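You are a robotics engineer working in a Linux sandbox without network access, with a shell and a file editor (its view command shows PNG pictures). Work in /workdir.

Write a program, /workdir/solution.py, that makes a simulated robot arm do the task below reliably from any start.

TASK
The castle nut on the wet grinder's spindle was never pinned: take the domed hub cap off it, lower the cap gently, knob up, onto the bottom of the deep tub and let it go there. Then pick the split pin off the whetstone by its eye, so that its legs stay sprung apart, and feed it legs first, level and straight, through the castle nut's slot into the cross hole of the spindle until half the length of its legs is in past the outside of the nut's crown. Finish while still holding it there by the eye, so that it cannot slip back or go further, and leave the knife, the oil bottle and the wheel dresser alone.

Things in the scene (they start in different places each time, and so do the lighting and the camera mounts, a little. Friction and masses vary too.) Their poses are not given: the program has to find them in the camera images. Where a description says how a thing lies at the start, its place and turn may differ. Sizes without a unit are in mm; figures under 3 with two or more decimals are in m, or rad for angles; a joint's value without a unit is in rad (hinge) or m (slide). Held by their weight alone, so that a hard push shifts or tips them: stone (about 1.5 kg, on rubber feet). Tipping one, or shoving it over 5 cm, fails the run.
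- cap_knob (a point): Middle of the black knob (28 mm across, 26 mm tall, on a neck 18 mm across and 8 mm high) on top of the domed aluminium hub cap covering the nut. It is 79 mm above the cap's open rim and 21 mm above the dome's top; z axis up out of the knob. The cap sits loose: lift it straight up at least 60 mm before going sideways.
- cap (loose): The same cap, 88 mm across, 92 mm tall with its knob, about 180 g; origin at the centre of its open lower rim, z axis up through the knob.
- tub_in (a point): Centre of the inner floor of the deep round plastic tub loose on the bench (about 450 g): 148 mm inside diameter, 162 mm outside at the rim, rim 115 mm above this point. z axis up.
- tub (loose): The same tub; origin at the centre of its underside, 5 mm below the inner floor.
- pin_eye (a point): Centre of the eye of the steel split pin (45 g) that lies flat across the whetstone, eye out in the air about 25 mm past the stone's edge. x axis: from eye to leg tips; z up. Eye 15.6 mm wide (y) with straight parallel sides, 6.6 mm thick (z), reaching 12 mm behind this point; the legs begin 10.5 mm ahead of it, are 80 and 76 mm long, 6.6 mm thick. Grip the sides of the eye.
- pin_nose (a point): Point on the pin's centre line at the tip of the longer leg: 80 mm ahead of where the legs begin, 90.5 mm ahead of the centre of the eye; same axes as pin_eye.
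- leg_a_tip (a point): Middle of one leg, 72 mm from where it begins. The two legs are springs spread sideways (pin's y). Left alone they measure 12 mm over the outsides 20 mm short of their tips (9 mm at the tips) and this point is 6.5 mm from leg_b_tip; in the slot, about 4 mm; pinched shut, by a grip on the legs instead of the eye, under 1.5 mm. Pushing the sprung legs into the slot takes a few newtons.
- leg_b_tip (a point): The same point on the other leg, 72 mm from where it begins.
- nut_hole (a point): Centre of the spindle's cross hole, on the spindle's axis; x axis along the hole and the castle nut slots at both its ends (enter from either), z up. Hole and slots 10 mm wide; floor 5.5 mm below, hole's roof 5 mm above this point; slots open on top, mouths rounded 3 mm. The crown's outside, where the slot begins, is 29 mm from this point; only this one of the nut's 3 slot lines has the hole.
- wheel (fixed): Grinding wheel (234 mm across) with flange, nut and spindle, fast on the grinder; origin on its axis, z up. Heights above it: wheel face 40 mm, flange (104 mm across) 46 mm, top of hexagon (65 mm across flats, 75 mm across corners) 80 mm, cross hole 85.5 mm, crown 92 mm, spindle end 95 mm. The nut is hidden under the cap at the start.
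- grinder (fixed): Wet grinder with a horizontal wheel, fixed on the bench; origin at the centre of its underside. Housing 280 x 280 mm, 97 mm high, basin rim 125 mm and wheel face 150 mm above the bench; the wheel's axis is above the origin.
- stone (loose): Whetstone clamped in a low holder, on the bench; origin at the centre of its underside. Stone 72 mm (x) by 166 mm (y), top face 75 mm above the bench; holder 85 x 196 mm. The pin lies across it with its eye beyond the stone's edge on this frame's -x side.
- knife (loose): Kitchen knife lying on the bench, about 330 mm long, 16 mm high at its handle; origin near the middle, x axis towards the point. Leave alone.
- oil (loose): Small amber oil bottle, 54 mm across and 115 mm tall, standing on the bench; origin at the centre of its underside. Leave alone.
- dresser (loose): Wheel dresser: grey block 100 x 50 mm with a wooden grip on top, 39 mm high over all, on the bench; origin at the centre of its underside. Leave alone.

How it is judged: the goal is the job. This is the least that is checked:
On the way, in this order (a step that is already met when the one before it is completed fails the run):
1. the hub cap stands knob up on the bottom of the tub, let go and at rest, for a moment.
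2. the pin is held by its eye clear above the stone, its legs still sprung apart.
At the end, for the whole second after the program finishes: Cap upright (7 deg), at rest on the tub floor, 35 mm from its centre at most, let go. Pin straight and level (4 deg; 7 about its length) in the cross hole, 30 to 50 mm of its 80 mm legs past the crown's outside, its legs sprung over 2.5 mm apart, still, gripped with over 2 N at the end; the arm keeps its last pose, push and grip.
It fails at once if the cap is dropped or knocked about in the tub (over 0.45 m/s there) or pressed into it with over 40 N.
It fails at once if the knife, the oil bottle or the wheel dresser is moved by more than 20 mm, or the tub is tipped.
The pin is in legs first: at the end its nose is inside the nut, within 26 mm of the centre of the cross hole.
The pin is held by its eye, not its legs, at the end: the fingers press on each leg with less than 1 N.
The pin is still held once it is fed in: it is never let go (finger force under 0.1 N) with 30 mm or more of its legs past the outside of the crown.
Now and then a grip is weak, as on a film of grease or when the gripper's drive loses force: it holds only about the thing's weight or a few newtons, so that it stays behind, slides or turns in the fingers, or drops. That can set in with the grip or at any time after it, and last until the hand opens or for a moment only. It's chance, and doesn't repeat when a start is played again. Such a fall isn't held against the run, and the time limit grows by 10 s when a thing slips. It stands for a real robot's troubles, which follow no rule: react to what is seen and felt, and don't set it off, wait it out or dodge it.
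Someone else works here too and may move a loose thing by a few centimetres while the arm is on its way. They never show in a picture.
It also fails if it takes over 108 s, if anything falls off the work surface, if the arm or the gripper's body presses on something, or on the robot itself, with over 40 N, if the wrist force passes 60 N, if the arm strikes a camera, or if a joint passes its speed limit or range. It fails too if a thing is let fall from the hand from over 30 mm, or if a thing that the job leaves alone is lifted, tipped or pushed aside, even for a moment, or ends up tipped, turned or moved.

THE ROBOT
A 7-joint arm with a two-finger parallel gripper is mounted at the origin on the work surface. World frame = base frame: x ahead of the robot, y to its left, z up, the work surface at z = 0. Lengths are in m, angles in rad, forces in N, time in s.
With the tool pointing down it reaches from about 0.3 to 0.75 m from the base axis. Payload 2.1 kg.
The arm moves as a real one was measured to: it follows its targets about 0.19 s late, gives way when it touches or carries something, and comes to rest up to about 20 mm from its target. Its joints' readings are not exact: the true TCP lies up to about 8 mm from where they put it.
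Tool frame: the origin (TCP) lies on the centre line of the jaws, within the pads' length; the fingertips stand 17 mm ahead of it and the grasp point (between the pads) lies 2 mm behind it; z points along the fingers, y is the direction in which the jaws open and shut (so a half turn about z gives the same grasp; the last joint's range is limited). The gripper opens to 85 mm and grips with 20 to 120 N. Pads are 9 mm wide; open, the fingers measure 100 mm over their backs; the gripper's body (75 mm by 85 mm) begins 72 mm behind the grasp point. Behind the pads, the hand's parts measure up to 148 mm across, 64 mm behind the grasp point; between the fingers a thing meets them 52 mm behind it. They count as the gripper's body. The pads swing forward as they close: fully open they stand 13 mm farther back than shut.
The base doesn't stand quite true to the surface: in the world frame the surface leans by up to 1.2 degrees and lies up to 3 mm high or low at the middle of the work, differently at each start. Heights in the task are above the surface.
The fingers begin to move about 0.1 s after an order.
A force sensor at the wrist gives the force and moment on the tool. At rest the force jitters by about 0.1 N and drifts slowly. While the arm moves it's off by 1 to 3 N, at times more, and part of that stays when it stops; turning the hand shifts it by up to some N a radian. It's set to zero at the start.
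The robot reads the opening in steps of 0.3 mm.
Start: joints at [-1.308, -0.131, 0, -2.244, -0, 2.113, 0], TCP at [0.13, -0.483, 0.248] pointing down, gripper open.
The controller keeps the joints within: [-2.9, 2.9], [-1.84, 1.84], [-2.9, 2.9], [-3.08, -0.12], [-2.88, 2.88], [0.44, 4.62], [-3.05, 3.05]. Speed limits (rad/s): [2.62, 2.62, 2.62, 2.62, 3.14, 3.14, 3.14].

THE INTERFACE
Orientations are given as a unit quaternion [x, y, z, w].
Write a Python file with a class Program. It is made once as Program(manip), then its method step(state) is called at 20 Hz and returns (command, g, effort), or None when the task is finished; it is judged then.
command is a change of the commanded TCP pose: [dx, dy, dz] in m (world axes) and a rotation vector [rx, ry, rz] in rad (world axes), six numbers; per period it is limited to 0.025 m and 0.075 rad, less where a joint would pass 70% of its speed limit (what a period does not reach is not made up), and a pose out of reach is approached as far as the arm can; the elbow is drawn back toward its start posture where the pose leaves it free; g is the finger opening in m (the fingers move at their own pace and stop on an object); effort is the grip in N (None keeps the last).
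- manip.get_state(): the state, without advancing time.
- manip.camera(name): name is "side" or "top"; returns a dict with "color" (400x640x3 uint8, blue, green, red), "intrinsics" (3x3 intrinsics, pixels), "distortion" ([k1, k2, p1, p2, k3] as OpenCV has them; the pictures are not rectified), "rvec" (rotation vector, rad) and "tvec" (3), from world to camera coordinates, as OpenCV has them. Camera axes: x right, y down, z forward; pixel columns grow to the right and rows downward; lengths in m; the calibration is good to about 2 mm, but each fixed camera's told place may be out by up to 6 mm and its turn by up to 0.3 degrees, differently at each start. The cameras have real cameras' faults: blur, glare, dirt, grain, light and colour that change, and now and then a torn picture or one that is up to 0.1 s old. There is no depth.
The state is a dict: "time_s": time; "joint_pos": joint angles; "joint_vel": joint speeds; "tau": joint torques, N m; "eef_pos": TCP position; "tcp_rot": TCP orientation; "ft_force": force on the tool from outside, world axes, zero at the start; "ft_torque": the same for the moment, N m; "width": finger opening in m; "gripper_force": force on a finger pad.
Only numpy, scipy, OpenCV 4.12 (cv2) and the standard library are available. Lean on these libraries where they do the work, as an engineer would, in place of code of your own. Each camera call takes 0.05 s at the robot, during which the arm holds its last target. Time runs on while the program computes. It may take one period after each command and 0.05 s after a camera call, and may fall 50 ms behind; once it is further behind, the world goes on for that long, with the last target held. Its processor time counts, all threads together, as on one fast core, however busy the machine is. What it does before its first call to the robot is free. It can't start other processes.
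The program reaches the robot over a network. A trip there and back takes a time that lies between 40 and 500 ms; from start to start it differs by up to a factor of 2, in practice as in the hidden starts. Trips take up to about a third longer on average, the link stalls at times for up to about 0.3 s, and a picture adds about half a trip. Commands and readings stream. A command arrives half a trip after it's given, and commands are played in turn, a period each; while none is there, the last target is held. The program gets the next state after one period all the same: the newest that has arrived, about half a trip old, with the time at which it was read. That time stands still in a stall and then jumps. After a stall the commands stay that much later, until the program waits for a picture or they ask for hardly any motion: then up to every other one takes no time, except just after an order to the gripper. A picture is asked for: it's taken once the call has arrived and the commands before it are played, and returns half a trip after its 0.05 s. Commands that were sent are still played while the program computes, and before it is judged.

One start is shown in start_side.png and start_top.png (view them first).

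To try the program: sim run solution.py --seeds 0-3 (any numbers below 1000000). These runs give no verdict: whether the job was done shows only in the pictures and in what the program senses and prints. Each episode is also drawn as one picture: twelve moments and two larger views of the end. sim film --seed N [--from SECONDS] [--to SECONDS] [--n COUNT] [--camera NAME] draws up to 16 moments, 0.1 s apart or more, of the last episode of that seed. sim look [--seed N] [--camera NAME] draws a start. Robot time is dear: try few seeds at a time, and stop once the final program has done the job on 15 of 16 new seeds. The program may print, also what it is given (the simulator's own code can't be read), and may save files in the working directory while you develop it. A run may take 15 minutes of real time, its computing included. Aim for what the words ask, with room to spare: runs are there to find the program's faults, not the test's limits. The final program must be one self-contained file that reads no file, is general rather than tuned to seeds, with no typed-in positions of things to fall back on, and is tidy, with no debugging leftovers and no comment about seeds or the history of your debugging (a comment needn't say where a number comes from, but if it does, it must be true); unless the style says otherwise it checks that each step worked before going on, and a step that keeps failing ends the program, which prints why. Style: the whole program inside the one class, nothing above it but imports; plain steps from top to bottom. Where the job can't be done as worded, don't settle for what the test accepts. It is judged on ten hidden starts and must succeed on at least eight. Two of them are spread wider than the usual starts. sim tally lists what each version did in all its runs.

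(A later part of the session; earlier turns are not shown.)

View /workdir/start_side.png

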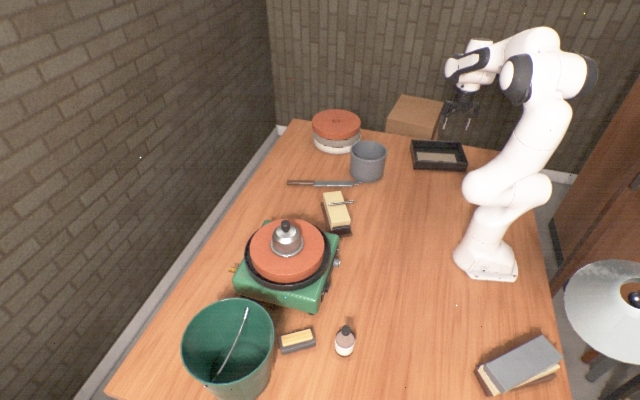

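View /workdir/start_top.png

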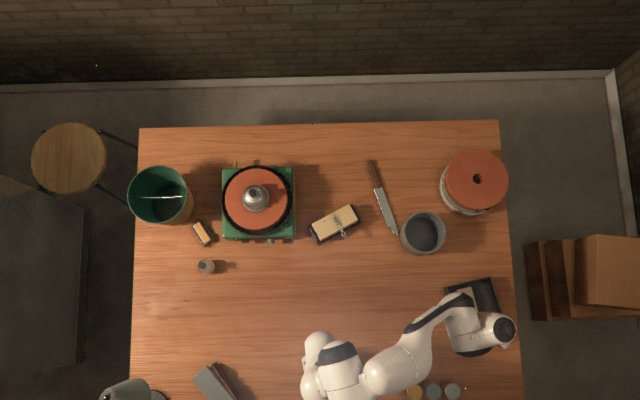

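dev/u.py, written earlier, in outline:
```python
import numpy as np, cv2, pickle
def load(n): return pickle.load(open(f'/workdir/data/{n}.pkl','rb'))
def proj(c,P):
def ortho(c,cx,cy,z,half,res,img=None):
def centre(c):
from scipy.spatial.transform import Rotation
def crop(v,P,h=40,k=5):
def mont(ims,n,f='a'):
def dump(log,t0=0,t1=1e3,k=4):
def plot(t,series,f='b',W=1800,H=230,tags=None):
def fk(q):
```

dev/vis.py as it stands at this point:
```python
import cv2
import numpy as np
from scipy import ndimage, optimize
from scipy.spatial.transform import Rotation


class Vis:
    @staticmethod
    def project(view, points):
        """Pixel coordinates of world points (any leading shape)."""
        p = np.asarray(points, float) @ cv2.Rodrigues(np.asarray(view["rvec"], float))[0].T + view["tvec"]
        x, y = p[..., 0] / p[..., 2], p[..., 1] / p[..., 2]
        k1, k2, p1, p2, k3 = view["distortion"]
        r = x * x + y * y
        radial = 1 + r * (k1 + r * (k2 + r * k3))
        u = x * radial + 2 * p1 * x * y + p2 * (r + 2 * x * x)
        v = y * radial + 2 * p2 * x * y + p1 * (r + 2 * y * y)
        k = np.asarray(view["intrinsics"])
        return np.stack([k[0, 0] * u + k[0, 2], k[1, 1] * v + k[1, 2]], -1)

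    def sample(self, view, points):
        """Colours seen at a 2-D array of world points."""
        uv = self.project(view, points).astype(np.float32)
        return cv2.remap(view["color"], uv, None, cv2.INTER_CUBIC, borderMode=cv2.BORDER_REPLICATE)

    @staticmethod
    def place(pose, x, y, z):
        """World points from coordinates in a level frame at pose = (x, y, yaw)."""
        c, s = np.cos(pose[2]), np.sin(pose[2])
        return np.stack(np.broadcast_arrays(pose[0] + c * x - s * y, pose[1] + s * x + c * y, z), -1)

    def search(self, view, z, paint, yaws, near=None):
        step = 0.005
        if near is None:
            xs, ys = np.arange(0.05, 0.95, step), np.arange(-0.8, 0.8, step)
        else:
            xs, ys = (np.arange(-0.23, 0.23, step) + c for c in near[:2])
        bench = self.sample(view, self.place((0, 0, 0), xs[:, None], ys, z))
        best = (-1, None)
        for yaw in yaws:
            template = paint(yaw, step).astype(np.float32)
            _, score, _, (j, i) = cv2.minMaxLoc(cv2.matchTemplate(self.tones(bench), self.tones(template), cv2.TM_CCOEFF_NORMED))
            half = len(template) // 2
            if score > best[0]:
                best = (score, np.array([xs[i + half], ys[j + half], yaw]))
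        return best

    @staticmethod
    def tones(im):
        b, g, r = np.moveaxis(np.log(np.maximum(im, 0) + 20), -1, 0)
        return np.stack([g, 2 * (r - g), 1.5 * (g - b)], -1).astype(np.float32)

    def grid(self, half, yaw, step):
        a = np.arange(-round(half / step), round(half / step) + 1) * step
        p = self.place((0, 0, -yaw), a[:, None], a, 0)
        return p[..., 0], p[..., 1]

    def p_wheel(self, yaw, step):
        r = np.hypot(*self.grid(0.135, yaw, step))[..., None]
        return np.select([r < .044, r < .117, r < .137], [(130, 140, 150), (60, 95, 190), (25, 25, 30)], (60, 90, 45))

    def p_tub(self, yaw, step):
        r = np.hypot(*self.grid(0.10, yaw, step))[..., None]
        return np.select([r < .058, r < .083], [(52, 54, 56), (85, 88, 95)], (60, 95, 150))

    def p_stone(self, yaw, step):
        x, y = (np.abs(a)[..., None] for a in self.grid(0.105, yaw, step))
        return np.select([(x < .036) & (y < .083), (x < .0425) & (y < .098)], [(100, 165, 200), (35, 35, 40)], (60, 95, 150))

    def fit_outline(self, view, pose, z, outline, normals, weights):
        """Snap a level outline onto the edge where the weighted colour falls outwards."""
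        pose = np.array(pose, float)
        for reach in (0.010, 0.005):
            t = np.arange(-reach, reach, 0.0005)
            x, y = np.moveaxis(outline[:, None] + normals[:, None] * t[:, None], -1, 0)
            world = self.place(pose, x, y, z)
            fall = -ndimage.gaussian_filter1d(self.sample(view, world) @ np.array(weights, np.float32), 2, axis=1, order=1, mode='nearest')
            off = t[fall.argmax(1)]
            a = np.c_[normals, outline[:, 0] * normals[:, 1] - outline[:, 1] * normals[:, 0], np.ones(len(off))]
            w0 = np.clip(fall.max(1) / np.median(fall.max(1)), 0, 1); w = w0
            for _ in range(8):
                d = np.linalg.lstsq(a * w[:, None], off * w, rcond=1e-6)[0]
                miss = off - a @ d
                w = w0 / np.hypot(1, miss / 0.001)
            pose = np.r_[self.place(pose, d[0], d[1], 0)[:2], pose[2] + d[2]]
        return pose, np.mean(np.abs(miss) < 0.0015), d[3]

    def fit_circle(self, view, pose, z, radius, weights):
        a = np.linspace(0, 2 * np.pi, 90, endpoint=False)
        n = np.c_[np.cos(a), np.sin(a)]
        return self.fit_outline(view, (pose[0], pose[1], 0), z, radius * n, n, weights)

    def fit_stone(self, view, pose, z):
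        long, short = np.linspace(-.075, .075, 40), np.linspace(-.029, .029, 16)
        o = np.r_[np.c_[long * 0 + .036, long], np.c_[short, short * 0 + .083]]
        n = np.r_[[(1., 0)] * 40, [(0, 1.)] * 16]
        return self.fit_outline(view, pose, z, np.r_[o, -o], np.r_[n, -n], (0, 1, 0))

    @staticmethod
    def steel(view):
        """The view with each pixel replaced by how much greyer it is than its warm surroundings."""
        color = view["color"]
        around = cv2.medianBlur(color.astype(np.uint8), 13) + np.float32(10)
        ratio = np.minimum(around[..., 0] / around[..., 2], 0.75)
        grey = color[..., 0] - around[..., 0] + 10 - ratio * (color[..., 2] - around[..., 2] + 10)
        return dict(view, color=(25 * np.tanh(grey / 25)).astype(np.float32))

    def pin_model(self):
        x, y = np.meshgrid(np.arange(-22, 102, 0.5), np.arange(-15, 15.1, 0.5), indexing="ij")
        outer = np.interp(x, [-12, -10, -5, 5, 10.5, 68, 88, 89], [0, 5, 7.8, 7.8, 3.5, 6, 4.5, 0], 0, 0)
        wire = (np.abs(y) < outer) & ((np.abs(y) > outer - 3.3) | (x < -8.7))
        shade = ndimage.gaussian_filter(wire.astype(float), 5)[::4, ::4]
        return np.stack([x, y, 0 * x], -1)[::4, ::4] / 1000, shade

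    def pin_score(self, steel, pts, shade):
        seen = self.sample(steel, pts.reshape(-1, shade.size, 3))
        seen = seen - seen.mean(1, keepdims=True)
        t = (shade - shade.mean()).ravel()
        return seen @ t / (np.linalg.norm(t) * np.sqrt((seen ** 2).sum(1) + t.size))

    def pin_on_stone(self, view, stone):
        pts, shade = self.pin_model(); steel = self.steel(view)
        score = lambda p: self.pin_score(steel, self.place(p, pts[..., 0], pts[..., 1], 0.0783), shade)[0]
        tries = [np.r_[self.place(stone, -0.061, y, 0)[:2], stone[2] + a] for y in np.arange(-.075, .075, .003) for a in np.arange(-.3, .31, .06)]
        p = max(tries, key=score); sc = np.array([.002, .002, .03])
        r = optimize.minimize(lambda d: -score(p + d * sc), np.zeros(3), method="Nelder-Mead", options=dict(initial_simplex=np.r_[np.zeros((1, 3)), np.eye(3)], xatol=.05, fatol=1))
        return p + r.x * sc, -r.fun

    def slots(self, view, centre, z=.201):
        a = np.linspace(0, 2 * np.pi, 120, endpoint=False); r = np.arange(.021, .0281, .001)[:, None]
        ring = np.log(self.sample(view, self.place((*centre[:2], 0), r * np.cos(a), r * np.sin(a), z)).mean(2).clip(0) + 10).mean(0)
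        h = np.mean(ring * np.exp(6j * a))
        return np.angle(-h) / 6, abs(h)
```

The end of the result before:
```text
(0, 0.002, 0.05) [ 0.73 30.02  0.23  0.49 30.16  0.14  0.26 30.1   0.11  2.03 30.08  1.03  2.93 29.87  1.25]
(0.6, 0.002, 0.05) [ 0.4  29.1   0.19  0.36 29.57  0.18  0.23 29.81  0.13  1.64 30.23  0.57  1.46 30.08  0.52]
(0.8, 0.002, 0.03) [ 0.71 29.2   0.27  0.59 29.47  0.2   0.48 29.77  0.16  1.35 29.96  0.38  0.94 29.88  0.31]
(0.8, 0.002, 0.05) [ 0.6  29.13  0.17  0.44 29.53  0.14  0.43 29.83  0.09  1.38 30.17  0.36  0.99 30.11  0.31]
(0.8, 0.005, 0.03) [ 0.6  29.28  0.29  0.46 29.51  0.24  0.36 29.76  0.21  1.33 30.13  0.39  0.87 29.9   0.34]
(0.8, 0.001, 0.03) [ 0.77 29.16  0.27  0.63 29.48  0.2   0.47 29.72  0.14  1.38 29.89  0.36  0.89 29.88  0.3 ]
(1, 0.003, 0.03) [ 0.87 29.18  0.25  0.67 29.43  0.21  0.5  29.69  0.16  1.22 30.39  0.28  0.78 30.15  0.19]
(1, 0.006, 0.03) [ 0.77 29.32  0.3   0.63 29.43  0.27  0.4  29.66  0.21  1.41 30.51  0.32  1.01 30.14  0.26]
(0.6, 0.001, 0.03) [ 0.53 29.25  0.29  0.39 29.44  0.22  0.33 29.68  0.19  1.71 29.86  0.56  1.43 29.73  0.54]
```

```bash
cd /workdir; cat > dev/v8.py <<'E'
from u import *
from vis import Vis
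V=Vis(); ims=[]
for k in (195055,193655,192835):
    log,pics=load(f'e1_{k}'); seen=set()
    for t,v,st in pics:
        if t.endswith('top') and t not in seen:
            seen.add(t); v['color']=v['color'].astype(np.float32); o=[]
            for h in (.34,.36,.38):
                c=st['eef_pos']+Rotation.from_quat(st['tcp_rot']).apply([0,0,-h]); f=(c,)
                for i in range(2): f=V.fit_circle(v,f[0],c[2],.031,(-1,-1,-1))
                o+=[(f[0]-c)[:2]*1e3]
            print(k,t,c,*o,f[1:])
            a=np.arange(-.07,.07,.0005); ims.append(V.sample(v,V.place(f[0],-a[:,None],-a,c[2])))
mont(ims,5)
E
python3 dev/v8.py
```

View /workdir/pics/a.png

```text
195055 start_top [ 0.13 -0.48  0.63] [-2.18 -4.06] [-1.17  2.37] [-0.14  8.93] (np.float64(0.8555555555555555), np.float64(0.0010849138722958773))
195055 open_top [0.58 0.1  0.69] [4.06 1.36] [-1.8 -0.7] [-7.49 -2.54] (np.float64(0.9777777777777777), np.float64(0.0007311413203242229))
195055 lift_top [0.57 0.1  0.71] [3.51 1.03] [-1.28 -0.74] [-6.08 -2.52] (np.float64(0.9888888888888889), np.float64(0.001375945218749903))
195055 nut_top [ 0.5  -0.42  0.71] [ 3.14 -4.78] [-1.54  1.22] [-6.14  7.21] (np.float64(0.8111111111111111), np.float64(0.0006807473228021696))
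195055 end_top [ 0.51 -0.42  0.65] [ 2.62 -4.41] [-1.73  1.09] [-6.06  6.65] (np.float64(0.7333333333333333), np.float64(0.0010970797847863023))
193655 start_top [ 0.13 -0.48  0.63] [-2.38  5.03] [-0.88 12.16] [ 0.65 19.25] (np.float64(0.7444444444444445), np.float64(0.0007714558227056897))
193655 open_top [0.46 0.23 0.69] [-1.92  8.89] [-5.19  5.75] [-8.48  2.65] (np.float64(0.9888888888888889), np.float64(0.0008444001743442164))
193655 lift_top [0.44 0.22 0.7 ] [-1.99  8.78] [-4.42  5.77] [-6.91  2.75] (np.float64(0.9777777777777777), np.float64(0.0011928245304119794))
193655 nut_top [ 0.53 -0.22  0.71] [-0.76  7.01] [-5.19 10.57] [-9.7  14.14] (np.float64(0.9444444444444444), np.float64(0.0004994789072363996))
193655 end_top [ 0.53 -0.23  0.66] [-1.57  6.78] [-5.49 10.77] [-9.53 14.7 ] (np.float64(0.9555555555555556), np.float64(0.000796945173871004))
192835 start_top [ 0.13 -0.48  0.63] [ 2.03 -2.61] [2.87 3.76] [ 3.67 10.19] (np.float64(0.8666666666666667), np.float64(0.0009276601830168035))
192835 open_top [0.64 0.18 0.69] [8.16 4.09] [1.11 0.85] [-5.83 -2.46] (np.float64(0.7555555555555555), np.float64(0.0001758098329685881))
192835 lift_top [0.64 0.17 0.7 ] [7.8 3.8] [1.61 0.73] [-4.56 -2.3 ] (np.float64(0.9333333333333333), np.float64(0.0007934716772818583))
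192835 nut_top [ 0.42 -0.07  0.71] [5.8 1.5] [2.3  1.87] [-1.19  2.16] (np.float64(1.0), np.float64(0.0014695933952441136))
192835 end_top [ 0.41 -0.07  0.65] [4.51 1.76] [2.01 1.54] [-0.4   1.39] (np.float64(1.0), np.float64(0.0019190940202779058))
```

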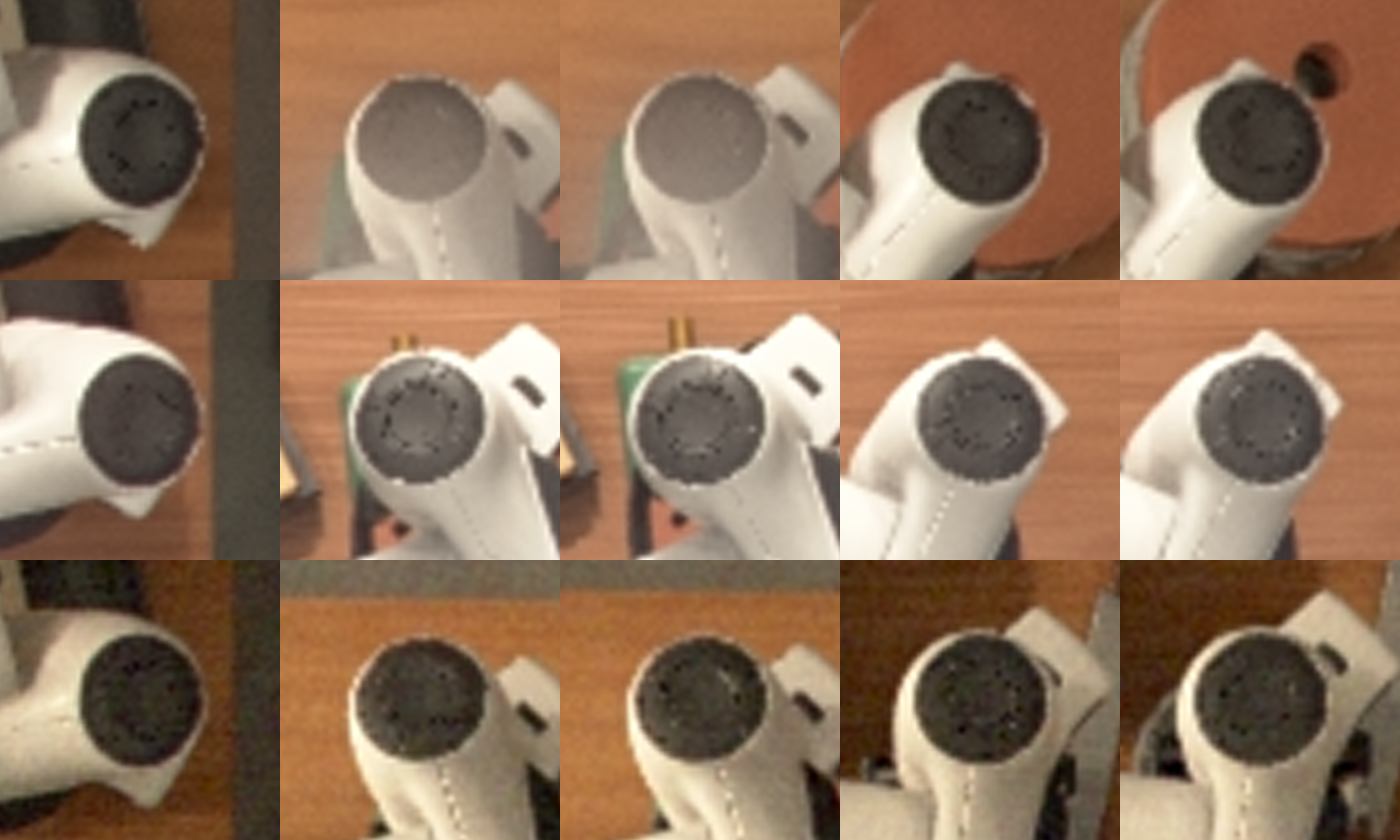

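```bash
cd /workdir; cat > solution.py <<'E'
from collections import deque

import cv2
import numpy as np
from scipy import ndimage, optimize
from scipy.spatial.transform import Rotation


class Program:
    """Puts the hub cap in the tub, then feeds the split pin into the castle nut."""

    PERIOD = 0.05
    UP = np.array([0.0, 0.0, 1.0])

    # Heights above the bench (m).
    WHEEL_Z, FLANGE_Z, HOLE_Z, CROWN_Z, SPINDLE_Z = 0.150, 0.156, 0.1955, 0.202, 0.205
    TUB_FLOOR_Z, TUB_RIM_Z, STONE_Z = 0.005, 0.120, 0.075
    # Sizes (m).
    KNOB_GRIP, KNOB_TOP = 0.083, 0.092
    CROWN_RADIUS, PIN_LENGTH, PIN_HALF, FINGERTIP = 0.029, 0.0905, 0.0033, 0.017

    def __init__(self, manip):
        self.manip = manip
        self.state = manip.get_state()
        self.home = np.array(self.state["eef_pos"])
        self.goal, self.attitude = self.home.copy(), self.hand()
        self.sent = (self.goal, self.attitude)
        self.trail = deque([(self.goal, self.attitude)] * 14, maxlen=14)
        self.forces = deque([np.zeros(3)], maxlen=8)
        self.trim, self.lean, self.touching = np.zeros(6), np.zeros(7), False
        self.opening, self.effort = 0.085, 60
        self.steps = self.job()

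    def step(self, state):
        self.state = state
        self.forces.append(state["ft_force"])
        try:
            next(self.steps)
        except StopIteration:
            return None
        except RuntimeError as reason:
            print("Giving up:", reason)
            return None
        return self.servo(), self.opening, self.effort

    def note(self, *a):
        pass

    # ---------------------------------------------------------------- the job

    def job(self):
        self.survey()
        yield from self.pick_cap()
        yield from self.lower_cap()
        yield from self.stand_back()
        self.find_slots()
        yield from self.pick_pin()
        yield from self.feed_pin()

    def survey(self):
        self.top, self.side = self.look("top"), self.look("side")
        self.offset = np.zeros(2)
        self.register(self.top)
        self.wheel = self.fit_circle(self.top, self.search(self.top, self.WHEEL_Z, self.paint_wheel)[1], self.WHEEL_Z, 0.117, (0, -0.5, 1))[0]
        self.tub = self.fit_circle(self.top, self.search(self.top, 0.10, self.paint_tub)[1], self.TUB_RIM_Z, 0.081, (1, 0, -1))[0]
        self.cap = np.r_[self.fit_circle(self.top, self.wheel, self.FLANGE_Z + self.KNOB_TOP - 0.004, 0.014, (-1, -1, -1))[0], self.FLANGE_Z]
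        self.note("survey", self.wheel, self.tub, self.cap)

    def pick_cap(self):
        knob, height = self.cap[:2], self.cap[2] + self.KNOB_GRIP
        self.opening, self.effort = 0.065, 60
        yield from self.travel(self.spot(knob, height + 0.05), self.down(0), 0.31)
        yield from self.settle(0.003)
        self.register(self.look("top"))
        yield from self.glide(self.spot(knob, height), speed=0.06)
        yield from self.settle(0.002)
        yield from self.grip()
        self.note("cap grip", self.state["width"])
        yield from self.glide(self.goal + 0.095 * self.UP, speed=0.09)
        self.touching = False
        yield from self.settle(0.008)

    def lower_cap(self):
        tub = self.tub
        yield from self.travel(self.spot(tub, 0.24), self.attitude, self.goal[2])
        for height in (0.175, 0.11):
            yield from self.settle(0.005)
            shift = self.shift_seen(self.tub, self.TUB_RIM_Z, self.tub_mask)
            if np.linalg.norm(self.tub + shift - tub) > 0.006:
                tub = self.tub + shift
                yield from self.glide(self.spot(tub, self.goal[2]), speed=0.06)
                yield from self.settle(0.005)
            yield from self.glide(self.spot(tub, height), speed=0.06)
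        yield from self.settle(0.005)
        yield from self.feel(-self.UP, 0.05, 0.02, 2.0)
        self.opening = 0.055
        yield from self.wait(0.7)
        yield from self.glide(self.spot(tub, 0.2), speed=0.15)

    def stand_back(self):
        yield from self.travel(self.home, self.down(-0.5), 0.26)
        yield from self.settle(0.02)
        self.top, self.side = self.look("top"), self.look("side")

    def find_slots(self):
        self.wheel_side = self.fit_circle(self.side, self.wheel, self.WHEEL_Z, 0.117, (0, -0.5, 1))[0]
        angles, radii = np.linspace(0, 2 * np.pi, 120, endpoint=False), np.linspace(0.021, 0.028, 8)[:, None]
        wave = 0
        for view, centre in ((self.top, self.wheel), (self.side, self.wheel_side)):
            ring = self.place((*centre, 0), radii * np.cos(angles), radii * np.sin(angles), self.CROWN_Z - 0.001)
            w = np.mean(self.tones(self.sample(view, ring))[..., 0] * np.exp(6j * angles))
            self.note("slot", np.degrees(np.angle(-w) / 6), abs(w))
            wave += w
        self.slot = np.angle(-wave) / 6

    def pick_pin(self):
        stone = self.find_stone(self.top)
        pin = self.find_pin(self.top, stone)
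        self.note("pin", stone, pin, self.place((0, 0, -stone[2]), *(pin - stone)[:2], 0))
        self.opening, self.effort = 0.05, 40
        beside = self.place(pin, 0.042, 0, 0)
        yield from self.travel(self.spot(beside, self.STONE_Z + 0.04), self.down(pin[2]), 0.2)
        yield from self.settle(0.003)
        self.register(self.look("top"))
        self.shift_seen(stone, self.STONE_Z, self.stone_mask)
        touch = yield from self.feel(-self.UP, 0.05, 0.02, 2.5)
        self.note("stone touch", touch)
        level = touch[2] - self.FINGERTIP + 0.004
        eye = self.rescale(self.top, pin[:2], self.STONE_Z, level)
        yield from self.glide(touch + 0.008 * self.UP, speed=0.05)
        yield from self.glide(self.spot(eye, self.goal[2]), speed=0.06)
        yield from self.glide(self.spot(eye, level + self.PIN_HALF + 0.004), speed=0.04)
        yield from self.settle(0.001)
        self.shift_seen(stone, self.STONE_Z, self.stone_mask)
        yield from self.grip()
        self.note("pin grip", self.state["width"])
        self.effort = 110
        yield from self.wait(0.4)
        self.eye = self.hand().inv().apply(self.UP * (level + self.PIN_HALF - self.state["eef_pos"][2]))
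        self.pitch = 0.0
        yield from self.glide(self.goal + 0.05 * self.UP, speed=0.06)
        self.touching = False
        self.note("pin grip", self.state["width"])

    def nose(self):
        return self.state["eef_pos"] + self.hand().apply(self.eye + [self.PIN_LENGTH, 0, 0])

    def aim(self, yaw, gap, aside=0.0, above=0.0):
        """TCP position that puts the pin's nose a gap short of the crown."""
        nose = self.place((*self.hole[:2], yaw), -self.CROWN_RADIUS - gap, aside, self.hole[2] + above)
        return nose - self.down(yaw).apply(self.eye + [self.PIN_LENGTH, 0, 0])

    def feed_pin(self):
        yaw = self.slot
        self.hole = self.spot(self.wheel, self.HOLE_Z)
        yield from self.travel(self.aim(yaw, -0.05, above=0.032), self.down(yaw), 0.26)
        yield from self.settle(0.003)
        self.register(self.look("top"))
        self.look("side")
        self.hole = self.spot(self.wheel, self.HOLE_Z)
        touch = yield from self.feel(-self.UP, 0.04, 0.01, 1.3)
        self.hole[2] = touch[2] - self.eye[2] - self.PIN_HALF - (self.SPINDLE_Z - self.HOLE_Z)
        self.note("hole", self.hole)
        yield from self.glide(self.goal + 0.008 * self.UP, speed=0.04)
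        for yaw in (self.slot, self.slot + np.pi / 3, self.slot - np.pi / 3):
            ahead = self.place((0, 0, yaw), 1, 0, 0)
            yield from self.travel(self.aim(yaw, 0.028), self.down(yaw), self.goal[2], 0.1)
            yield from self.settle(0.002)
            self.note("sight", *self.sight_pin(self.look("side")))
            yield from self.glide(self.aim(yaw, 0.010), speed=0.03)
            yield from self.settle(0.0007)
            rest = np.mean(self.forces, 0)
            for _ in range(200):
                force = self.force() - rest
                depth = (self.nose() - self.hole) @ ahead + self.CROWN_RADIUS
                self.touching = self.touching or np.linalg.norm(force) > 1.5
                across = force - ahead * (force @ ahead)
                self.goal = self.goal + 0.0006 * ahead + self.touching * 0.00008 * across
                if depth > 0.035 or -force @ ahead > 10:
                    break
                yield
            yield from self.wait(0.6)
            self.note("pushed", np.degrees(yaw), depth, force, self.place((0, 0, -yaw), *(self.nose() - self.hole)), self.state["width"])
            self.look("side")
            if depth > 0.03:
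                return
            yield from self.glide(self.aim(yaw, 0.028), speed=0.06)
            self.touching = False

    # ----------------------------------------------------------------- motion

    @staticmethod
    def down(yaw):
        return Rotation.from_euler("xz", [np.pi, yaw])

    def hand(self):
        return Rotation.from_quat(self.state["tcp_rot"])

    def force(self):
        return np.mean(list(self.forces)[-3:], 0)

    def spot(self, seen, z):
        """Arm coordinates of a place found with the top camera."""
        return np.r_[seen[:2] - self.offset, z]

    def wait(self, seconds):
        for _ in range(round(seconds / self.PERIOD)):
            yield

    def glide(self, goal, attitude=None, speed=0.3):
        """Straight move with a soft start and stop."""
        start, facing = self.goal, self.attitude
        turn = np.zeros(3) if attitude is None else (attitude * facing.inv()).as_rotvec()
        length = np.linalg.norm(goal - start)
        count = int(max(length / speed, 2 * np.sqrt(length), np.linalg.norm(turn) / 0.8) / self.PERIOD) + 1
        for share in 0.5 - 0.5 * np.cos(np.pi * np.arange(1, count + 1) / count):
            self.goal, self.attitude = start + share * (goal - start), Rotation.from_rotvec(share * turn) * facing
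            yield

    def travel(self, goal, attitude, clearance, speed=0.3):
        """Up to the clearance height, across and down."""
        yield from self.glide(np.r_[self.goal[:2], max(self.goal[2], clearance)], speed=speed)
        yield from self.glide(np.r_[goal[:2], max(goal[2], clearance)], attitude, speed)
        yield from self.glide(goal, speed=speed / 2)

    def settle(self, tolerance):
        """Wait, for three seconds at most, until the hand is at rest at its goal."""
        recent = deque(maxlen=4)
        for _ in self.wait(3.0):
            yield
            recent.append(np.linalg.norm(self.goal - self.state["eef_pos"]))
            if len(recent) == 4 and max(recent) < tolerance:
                return

    def feel(self, direction, reach, speed, limit):
        """Creep along until something pushes back; returns where that was, or None."""
        rest = np.mean(self.forces, 0)
        for _ in self.wait(reach / speed):
            self.goal = self.goal + direction * speed * self.PERIOD
            yield
            if (rest - self.force()) @ direction > limit:
                touch = np.array(self.state["eef_pos"])
                yield from self.glide(self.goal + direction * ((touch - self.goal) @ direction))
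                return touch
        return None

    def grip(self):
        """Close the fingers and wait until they have stopped."""
        self.opening, self.touching = 0.0, True
        for _ in self.wait(2.0):
            yield
            if self.state["gripper_force"] > 10 or self.state["width"] < 0.002:
                break
        yield from self.wait(0.2)

    def jacobian(self):
        frame, columns = np.eye(4), []
        links = zip((0, 0, 0, 0.0825, -0.0825, 0, 0.088), (0.333, 0, 0.316, 0, 0.384, 0, 0), (0, -1, 1, 1, -1, 1, 1))
        for q, (a, d, sin_twist) in zip(self.state["joint_pos"], links):
            c, s, cos_twist = np.cos(q), np.sin(q), 1 - abs(sin_twist)
            frame = frame @ [[c, -s, 0, a],
                             [s * cos_twist, c * cos_twist, -sin_twist, -sin_twist * d],
                             [s * sin_twist, c * sin_twist, cos_twist, cos_twist * d],
                             [0, 0, 0, 1]]
            columns.append(np.r_[np.cross(frame[:3, 2], self.state["eef_pos"] - frame[:3, 3]), frame[:3, 2]])
        return np.transpose(columns)

    def servo(self):
        """The command that takes the hand to its goal in spite of sag and joint friction."""
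        error = np.r_[self.goal - self.state["eef_pos"], (self.attitude * self.hand().inv()).as_rotvec()]
        self.trail.append((self.goal, self.attitude))
        moved = self.goal - self.trail[0][0]
        if np.linalg.norm(moved) < 0.02 and (self.attitude * self.trail[0][1].inv()).magnitude() < 0.01:
            lasting = error.copy()
            lasting[:3] -= moved * (moved @ error[:3]) / (moved @ moved + 0.001 ** 2)
            lasting[:3] *= not self.touching
            self.trim += 0.04 * np.clip(lasting, *np.outer((-1, 1), [0.006] * 3 + [0.03] * 3))
        jacobian = self.jacobian()
        stiffness = jacobian.T @ np.diag([400] * 3 + [15] * 3) @ jacobian + np.diag([40, 30, 50, 25, 35, 25, 10])
        self.lean += 0.5 * (np.tanh(np.linalg.pinv(jacobian) @ error / 0.004) - self.lean)
        extra = self.trim + jacobian @ np.linalg.solve(stiffness, self.lean * [0.6, 0.95, 0.5, 0.75, 0.55, 0.35, 0.35])
        position, attitude = self.sent
        move = self.goal + extra[:3] - position
        turn = (Rotation.from_rotvec(extra[3:]) * self.attitude * attitude.inv()).as_rotvec()
        move /= max(1, np.linalg.norm(move) / 0.0245)
        turn /= max(1, np.linalg.norm(turn) / 0.07)
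        self.sent = (position + move, Rotation.from_rotvec(turn) * attitude)
        return np.r_[move, turn]

    # ----------------------------------------------------------------- vision

    def look(self, camera):
        view = self.manip.camera(camera)
        self.state = self.manip.get_state()
        return dict(view, color=view["color"].astype(np.float32))

    @staticmethod
    def sample(view, points):
        """Colours seen at a 2-D array of world points."""
        p = points @ Rotation.from_rotvec(view["rvec"]).as_matrix().T + view["tvec"]
        x, y = p[..., 0] / p[..., 2], p[..., 1] / p[..., 2]
        k1, k2, p1, p2, k3 = view["distortion"]
        r = x * x + y * y
        radial = 1 + r * (k1 + r * (k2 + r * k3))
        (fx, _, cx), (_, fy, cy), _ = view["intrinsics"]
        u = cx + fx * (x * radial + 2 * p1 * x * y + p2 * (r + 2 * x * x))
        v = cy + fy * (y * radial + 2 * p2 * x * y + p1 * (r + 2 * y * y))
        return cv2.remap(view["color"], np.float32(u), np.float32(v), cv2.INTER_CUBIC, borderMode=cv2.BORDER_REPLICATE)

    @staticmethod
    def place(pose, x, y, z):
        """World points from coordinates in a level frame at pose = (x, y, yaw)."""
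        c, s = np.cos(pose[2]), np.sin(pose[2])
        return np.stack(np.broadcast_arrays(pose[0] + c * x - s * y, pose[1] + s * x + c * y, z), -1)

    @staticmethod
    def rescale(view, xy, assumed, actual):
        """Where something seen at an assumed height is, given its actual height."""
        camera = -Rotation.from_rotvec(view["rvec"]).inv().apply(view["tvec"])
        return camera[:2] + (xy - camera[:2]) * (actual - camera[2]) / (assumed - camera[2])

    @staticmethod
    def tones(image):
        """Log brightness and two colour ratios."""
        b, g, r = np.moveaxis(np.log(np.maximum(image, 0) + 20), -1, 0)
        return np.stack([g, 2 * (r - g), 1.5 * (g - b)], -1).astype(np.float32)

    def grid(self, half, step, yaw=0.0):
        ticks = np.arange(-round(half / step), round(half / step) + 1) * step
        return np.moveaxis(self.place((0, 0, -yaw), ticks[:, None], ticks, 0)[..., :2], -1, 0)

    def paint_wheel(self, step, yaw):
        r = np.hypot(*self.grid(0.135, step, yaw))[..., None]
        return np.select([r < 0.044, r < 0.117, r < 0.137], [(130, 140, 150), (60, 95, 190), (25, 25, 30)], (60, 90, 45))

    def paint_tub(self, step, yaw):
        r = np.hypot(*self.grid(0.10, step, yaw))[..., None]
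        return np.select([r < 0.058, r < 0.083], [(52, 54, 56), (85, 88, 95)], (60, 95, 150))

    def paint_stone(self, step, yaw):
        x, y = np.abs(self.grid(0.105, step, yaw))[..., None]
        return np.select([(x < 0.036) & (y < 0.083), (x < 0.0425) & (y < 0.098)], [(100, 165, 200), (35, 35, 40)], (60, 95, 150))

    def search(self, view, z, paint, yaws=(0,)):
        step = 0.005
        xs, ys = np.arange(0.1, 0.95, step), np.arange(-0.75, 0.75, step)
        bench = self.tones(self.sample(view, self.place((0, 0, 0), xs[:, None], ys, z)))
        found = []
        for yaw in yaws:
            sketch = self.tones(paint(step, yaw))
            _, score, _, (j, i) = cv2.minMaxLoc(cv2.matchTemplate(bench, sketch, cv2.TM_CCOEFF_NORMED))
            found.append((score, (xs[i + len(sketch) // 2], ys[j + len(sketch) // 2], yaw)))
        self.note("search", max(found)[0])
        return max(found)

    def fit_outline(self, view, pose, z, outline, normals, weights):
        """Snap a level outline onto the edge where the weighted colour falls outwards."""
        design = np.c_[normals, outline[:, 0] * normals[:, 1] - outline[:, 1] * normals[:, 0], np.ones(len(outline))]
        for reach in (0.014, 0.008, 0.005):
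            across = np.arange(-reach, reach, 0.0005)
            x, y = np.moveaxis(outline[:, None] + normals[:, None] * across[:, None], -1, 0)
            profiles = self.sample(view, self.place(pose, x, y, z)) @ np.float32(weights)
            fall = -ndimage.gaussian_filter1d(profiles, 2, order=1, mode="nearest")
            edge = across[fall.argmax(1)]
            weight = strength = np.clip(fall.max(1) / max(np.median(fall.max(1)), 1e-3), 0, 1)
            for _ in range(8):
                change = np.linalg.lstsq(design * weight[:, None], edge * weight, rcond=1e-6)[0]
                miss = edge - design @ change
                weight = strength / np.hypot(1, miss / 0.001)
            pose = np.r_[self.place(pose, change[0], change[1], 0)[:2], pose[2] + change[2]]
        return pose, np.mean(np.abs(miss + change[3]) < 0.0025)

    def fit_circle(self, view, centre, z, radius, weights):
        angles = np.linspace(0, 2 * np.pi, 90, endpoint=False)
        normals = np.c_[np.cos(angles), np.sin(angles)]
        pose, quality = self.fit_outline(view, (*centre[:2], 0), z, radius * normals, normals, weights)
        return pose[:2], quality

    def register(self, top):
        disc = self.state["eef_pos"] + self.hand().apply([0, 0, -0.356])
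        seen, quality = self.fit_circle(top, disc[:2] + self.offset, disc[2], 0.032, (-1, -1, -1))
        if quality > 0.6:
            self.offset = seen - disc[:2]
        self.note("offset", seen - disc[:2], quality)

    def find_stone(self, view):
        pose = self.search(view, self.STONE_Z, self.paint_stone, np.radians(np.arange(-90, 90, 10)))[1]
        long, short = np.linspace(-0.075, 0.075, 40), np.linspace(-0.029, 0.029, 16)
        half = np.r_[np.c_[np.full(40, 0.036), long], np.c_[short, np.full(16, 0.083)]]
        normals = np.repeat(np.eye(2), (40, 16), 0)
        return self.fit_outline(view, pose, self.STONE_Z, np.r_[half, -half], np.r_[normals, -normals], (0, 1, 0))[0]

    @staticmethod
    def tub_mask(x, y):
        return np.abs(np.hypot(x, y) - 0.078) < 0.014

    @staticmethod
    def stone_mask(x, y):
        return (np.abs(x) < 0.046) & (np.abs(y) < 0.098)

    def shift_seen(self, pose, z, mask):
        """How far a thing has moved since the last overview, from the side camera."""
        step, reach = 0.002, 0.07

        def edges(view, half):
            flat = self.tones(self.sample(view, self.place((*pose[:2], 0), *self.grid(half, step), z)))
            return np.tanh((cv2.GaussianBlur(flat, None, 1) - cv2.GaussianBlur(flat, None, 3)) / 0.06)

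        before = edges(self.side, 0.11) * mask(*self.grid(0.11, step, *pose[2:]))[..., None]
        match = cv2.matchTemplate(edges(self.look("side"), 0.11 + reach), before, cv2.TM_CCORR) / np.sum(before ** 2)
        _, score, _, (j, i) = cv2.minMaxLoc(match)
        shift = np.array([i, j]) * step - reach
        self.note("shift", shift, score)
        return shift

    @staticmethod
    def steel(view):
        """The view with each pixel replaced by how much greyer it is than its warm surroundings."""
        around = np.float32(cv2.medianBlur(np.uint8(view["color"]), 13))
        extra = view["color"] - around
        grey = extra[..., 0] - extra[..., 2] * np.minimum((around[..., 0] + 10) / (around[..., 2] + 10), 0.75)
        return dict(view, color=25 * np.tanh(grey / 25))

    @staticmethod
    def pin_sketch(start, end):
        x, y = np.meshgrid(np.arange(-22, 102, 0.5), np.arange(-14, 14.1, 0.5), indexing="ij")
        outer = np.interp(x, [-12, -10, -5, 5, 10.5, 68, 88, 89], [0, 5, 7.8, 7.8, 3.5, 6, 4.5, 0], 0, 0)
        wire = (np.abs(y) < outer) & ((np.abs(y) > outer - 3.3) | (x < -8.7))
        shade = ndimage.gaussian_filter(wire.astype(float), 5)
        keep = (x % 2 == 0) & (y % 2 == 0) & (x >= start) & (x <= end)
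        return np.c_[x[keep], y[keep], 0 * x[keep]] / 1000, shade[keep] - shade[keep].mean()

    def likeness(self, steel, points, shade):
        seen = self.sample(steel, points.reshape(-1, len(shade), 3))
        seen = seen - seen.mean(1, keepdims=True)
        return seen @ shade / (np.linalg.norm(shade) * np.sqrt((seen ** 2).sum(1) + len(shade)))

    @staticmethod
    def climb(score, start, scale):
        count = len(start)
        options = dict(initial_simplex=np.eye(count + 1, count, -1), xatol=0.05, fatol=1)
        best = optimize.minimize(lambda d: -score(start + d * scale), np.zeros(count), method="Nelder-Mead", options=options)
        return start + best.x * scale, -best.fun

    def find_pin(self, view, stone):
        steel, z = self.steel(view), self.STONE_Z + self.PIN_HALF
        points, shade = self.pin_sketch(-22, 102)

        def score(pose):
            return self.likeness(steel, self.place(pose, points[:, 0], points[:, 1], z), shade)[0]

        tries = [np.r_[self.place(stone, -0.061, y, 0)[:2], stone[2] + turn]
                 for y in np.arange(-0.075, 0.075, 0.003) for turn in np.arange(-0.3, 0.31, 0.06)]
        pose, quality = self.climb(score, max(tries, key=score), (0.002, 0.002, 0.03))
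        points, shade = self.pin_sketch(-22, 12)
        eye, q2 = self.climb(lambda xy: score((*xy, pose[2])), pose[:2], 0.002)
        self.note("pin q", quality, q2, eye - pose[:2])
        return np.r_[eye, pose[2]]

    def sight_pin(self, side):
        steel = self.steel(side)
        points, shade = self.pin_sketch(24, 102)
        origin = self.state["eef_pos"] + np.r_[self.wheel_side, self.HOLE_Z] - self.hole

        def score(guess):
            held = self.eye + Rotation.from_rotvec([0, -guess[2], 0]).apply(points)
            return self.likeness(steel, origin + np.r_[guess[:2], 0] + self.hand().apply(held), shade)[0]

        tries = [np.array([0, y, droop]) for y in np.arange(-0.012, 0.0121, 0.003) for droop in np.arange(-0.15, 0.4, 0.05)]
        return self.climb(score, max(tries, key=score), (0.002, 0.002, 0.02)) + self.climb(lambda g: score((*g, 0)), max([t[:2] for t in tries], key=lambda g: score((*g, 0))), 0.002)
E
cat > dev/wrap.py <<'E'

import pickle as _pk, numpy as _np
_P = Program
class Program(_P):
    def __init__(s, m):
        s._log=[]; s._pics=[]; s._notes=[]; _P.__init__(s,m)
    def _where(s):
        g=s.steps; n=[]
        while g is not None and hasattr(g,'gi_code'): n.append(g.gi_code.co_name); g=g.gi_yieldfrom
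        return '/'.join(n[1:])
    def note(s,*a):
        s._notes.append((s.state['time_s'],)+a)
        print('%.1f'%s.state['time_s'],*[x if isinstance(x,str) or x is None else _np.round(x,4).tolist() for x in a])
    def _save(s):
        key=int(abs(s._pics[0][1]['tvec'][2])*1e5)
        _pk.dump((s._log,s._pics,s._notes),open(f'/workdir/data/r_{key}.pkl','wb')); return key
    def look(s,c,*a):
        v=_P.look(s,c,*a)
        s._pics.append((c,dict(v,color=v['color'].round().astype('uint8')),dict(s.state),{k:_np.copy(x) for k,x in vars(s).items() if isinstance(x,(_np.ndarray,float))}))
        if len(s._pics)==1: print('key',s._save())
        return v
    def step(s,st):
        o=_P.step(s,st)
        s._log.append(dict(st,cp=s.goal.copy(),cr=s.attitude.as_quat(),sp=s.sent[0],tag=s._where()))
        if o is None or (st['time_s']>105 and not hasattr(s,'_late')): s._late=1; s._save()
        return o
E
cat > dev/go.sh <<'E'
cd /workdir; cat solution.py dev/wrap.py > dev/logged.py; sim run dev/logged.py --seeds $1 | tee dev/last.txt | grep -v drawn | grep -Ev "${2:-zzzz}"
awk '/^seed .*:/{s=$2} / key /{sub(":","",s); system("mv data/r_"$2".pkl data/run"s".pkl")}' dev/last.txt; grep drawn dev/last.txt | tail -1; cat dev/last.txt >> dev/all.txt
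E
bash dev/go.sh 0-3
```

```text
seed 0: ran (101.3 s, 0.37 s of it while the program computed)
  peaks (forces smoothed over 0.04 s; joint_speed as a share of its limit): {'wrist_N': 15.08, 'joint_speed': 0.51}
  printed:
    key 195055
    0.9 offset [-0.0014, 0.0011] 1.0
    0.9 search 0.6777
    0.9 search 0.7724
    0.9 survey [0.5848, 0.101] [0.4991, -0.417] [0.5841, 0.0991, 0.156]
    7.3 offset [-0.0006, -0.0002] 0.9667
    11.2 cap grip 0.0255
    17.2 shift [0.0, 0.0] 0.7473
    19.4 shift [0.0, 0.0] 0.8336
    29.0 slot 7.0713 0.0767
    29.0 slot 6.2041 0.1182
    29.0 search 0.613
    29.0 pin q 0.6582 0.9107 [0.0023, -0.0008]
    29.0 pin [0.6042, -0.1902, -0.4074] [0.5345, -0.194, -0.3281] [-0.0625, -0.0311, 0.0]
    35.2 offset [-0.002, -0.0001] 1.0
    35.8 shift [0.0, 0.0] 0.7424
    37.8 stone touch [0.5735, -0.2086, 0.0929]
    42.7 shift [0.0, 0.0] 0.6306
    43.6 pin grip 0.0132
    44.8 pin grip 0.0095
    49.3 offset [-0.0008, 0.0006] 0.9444
    52.3 hole [0.5857, 0.1004, 0.202]
    57.4 sight [0.0003, -0.0015, -0.051] 0.8327 [0.0006, -0.0041] 0.814
    66.0 pushed 6.5453 0.0156 [-10.0828, -0.6744, 2.2013] [-0.013, 0.0021, -0.0056] 0.0095
    72.2 sight [0.0031, 0.0279, -0.2646] 0.5763 [0.0067, 0.0045] 0.5151
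    80.7 pushed 66.5453 0.0071 [-4.7235, -8.9677, 0.5125] [-0.0203, 0.0014, -0.0031] 0.0095
    88.3 sight [0.0295, -0.0449, 0.5425] 0.8743 [0.006, -0.0033] 0.5506
    97.5 pushed -53.4547 0.0166 [-8.9612, 5.9935, 1.1172] [-0.012, -0.0087, -0.0034] 0.0095
seed 1: ran (86.82 s, 0.4 s of it while the program computed)
  peaks (forces smoothed over 0.04 s; joint_speed as a share of its limit): {'wrist_N': 14.02, 'joint_speed': 0.51}
  printed:
    key 193655
    0.6 offset [-0.0012, 0.0107] 1.0
    0.6 search 0.7337
    0.6 search 0.7956
    0.6 survey [0.455, 0.2302] [0.5259, -0.2233] [0.4547, 0.2292, 0.156]
    5.6 offset [-0.0041, 0.0059] 1.0
    8.8 cap grip 0.025
    14.2 shift [0.0, 0.0] 0.7502
    16.1 shift [0.0, 0.0] 0.8643
    24.4 slot 0.5919 0.1294
    24.4 slot -0.3774 0.1124
    24.4 search 0.6058
    24.4 pin q 0.6943 0.9125 [0.0018, -0.0007]
    24.4 pin [0.4145, -0.436, -0.4888] [0.3525, -0.4257, -0.3471] [-0.0595, -0.02, 0.0]
    29.2 offset [-0.0033, 0.0118] 1.0
    29.6 shift [0.0, 0.0] 0.8864
    31.3 stone touch [0.394, -0.4432, 0.0961]
    34.9 shift [0.0, 0.0] 0.7696
    35.7 pin grip 0.0134
    36.9 pin grip 0.0095
    42.4 offset [-0.003, 0.0046] 1.0
    45.3 hole [0.458, 0.2256, 0.1998]
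    48.5 sight [-0.0034, 0.0057, -0.1212] 0.8008 [-0.0035, -0.0] 0.7624
    55.8 pushed 0.1415 0.0023 [-10.1203, 0.8236, 0.9521] [-0.0263, 0.0008, -0.0089] 0.0095
    60.3 sight [0.0062, 0.0099, -0.0342] 0.7792 [0.0063, 0.0078] 0.7789
    68.0 pushed 60.1415 0.0086 [-5.7719, -8.3216, 1.5003] [-0.0201, 0.0023, -0.0058] 0.0095
    74.1 sight [-0.002, 0.0083, 0.2586] 0.2645 [0.0019, 0.0061] 0.0806
    83.5 pushed -59.8585 0.0284 [-6.5815, 8.2594, 0.5831] [-0.0004, -0.0109, 0.0033] 0.0095
seed 2: ran (101.42 s, 0.29 s of it while the program computed)
  peaks (forces smoothed over 0.04 s; joint_speed as a share of its limit): {'wrist_N': 15.74, 'joint_speed': 0.48}; upsets: ['tub was moved 19 mm at 17.9 s']
  printed:
    key 192835
    0.9 offset [0.0026, 0.0025] 1.0
    0.9 search 0.7018
    0.9 search 0.694
    0.9 survey [0.6435, 0.1753] [0.4244, -0.0723] [0.6429, 0.1733, 0.156]
    6.6 offset [0.0036, -0.0015] 0.9889
    11.2 cap grip 0.0255
    16.8 shift [0.0, 0.0] 0.7477
    19.0 shift [0.018, 0.006] 0.7427
    29.6 slot 24.0089 0.195
    29.6 slot 26.2188 0.0934
    29.6 search 0.548
    29.6 pin q 0.7315 0.8567 [0.001, -0.0004]
    29.6 pin [0.517, -0.3286, -0.118] [0.4562, -0.3223, -0.0531] [-0.0612, -0.0009, 0.0]
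    35.6 offset [0.0022, 0.0022] 0.9778
    36.0 shift [0.0, 0.0] 0.78
    38.6 stone touch [0.4939, -0.3234, 0.0872]
    43.3 shift [0.0, 0.0] 0.7525
    44.3 pin grip 0.0134
    45.5 pin grip 0.0095
    50.8 offset [0.0026, 0.0011] 1.0
    53.6 hole [0.6409, 0.1741, 0.2014]
    58.9 sight [0.0034, -0.002, -0.0053] 0.756 [0.0033, -0.0023] 0.756
    67.6 pushed 24.7232 0.0122 [-9.4367, -3.9023, 1.2667] [-0.0162, 0.0024, -0.0058] 0.0095
    73.8 sight [0.0008, 0.0089, -0.1085] 0.8005 [0.0027, 0.0026] 0.7801
    81.9 pushed 84.7232 0.0013 [-0.8913, -10.0378, 0.2332] [-0.0275, -0.0017, -0.0024] 0.0095
    89.0 sight [-0.0092, -0.007, 0.4261] 0.5643 [-0.0033, 0.0037] 0.1459
    97.9 pushed -35.2768 0.0125 [-8.4628, 5.465, 0.5218] [-0.0162, -0.0001, -0.0027] 0.0095
seed 3: ran (61.19 s, 0.28 s of it while the program computed)
  peaks (forces smoothed over 0.04 s; joint_speed as a share of its limit): {'wrist_N': 8.98, 'joint_speed': 0.31}; upsets: ['tub was moved 25 mm at 12.4 s']
  printed:
    key 195909
    0.6 offset [-0.0006, -0.0025] 0.9667
    0.6 search 0.7387
    0.6 search 0.696
    0.6 survey [0.5137, 0.1576] [0.4091, -0.1844] [0.5118, 0.1557, 0.156]
    5.5 offset [-0.0008, -0.0048] 1.0
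    8.8 cap grip 0.0247
    14.1 shift [-0.012, 0.022] 0.7911
    17.3 shift [-0.014, 0.022] 0.7731
    25.8 slot 21.8886 0.1496
    25.8 slot 25.4383 0.1144
    25.8 search 0.5752
    25.8 pin q 0.778 0.8807 [0.0002, -0.0001]
    25.8 pin [0.4309, -0.418, 0.073] [0.3715, -0.4387, 0.0973] [-0.0607, -0.0163, 0.0]
    30.5 offset [-0.0011, -0.0019] 0.9778
    30.9 shift [0.0, 0.0] 0.8709
    33.2 stone touch [0.4135, -0.4299, 0.0854]
    37.8 shift [0.0, 0.0] 0.9164
    38.6 pin grip 0.0132
    39.8 pin grip 0.0092
    44.0 offset [0.0007, -0.0022] 0.9778
    47.2 hole [0.513, 0.1597, 0.196]
    50.5 sight [0.0014, -0.0039, 0.0028] 0.7791 [0.0018, -0.0035] 0.778
    59.3 pushed 23.4239 0.0352 [-0.832, 0.7419, 0.242] [0.0142, 0.0008, 0.0] 0.0092
4 run
seed 3 drawn, picture: /workdir/pics/film_12_3.png
```

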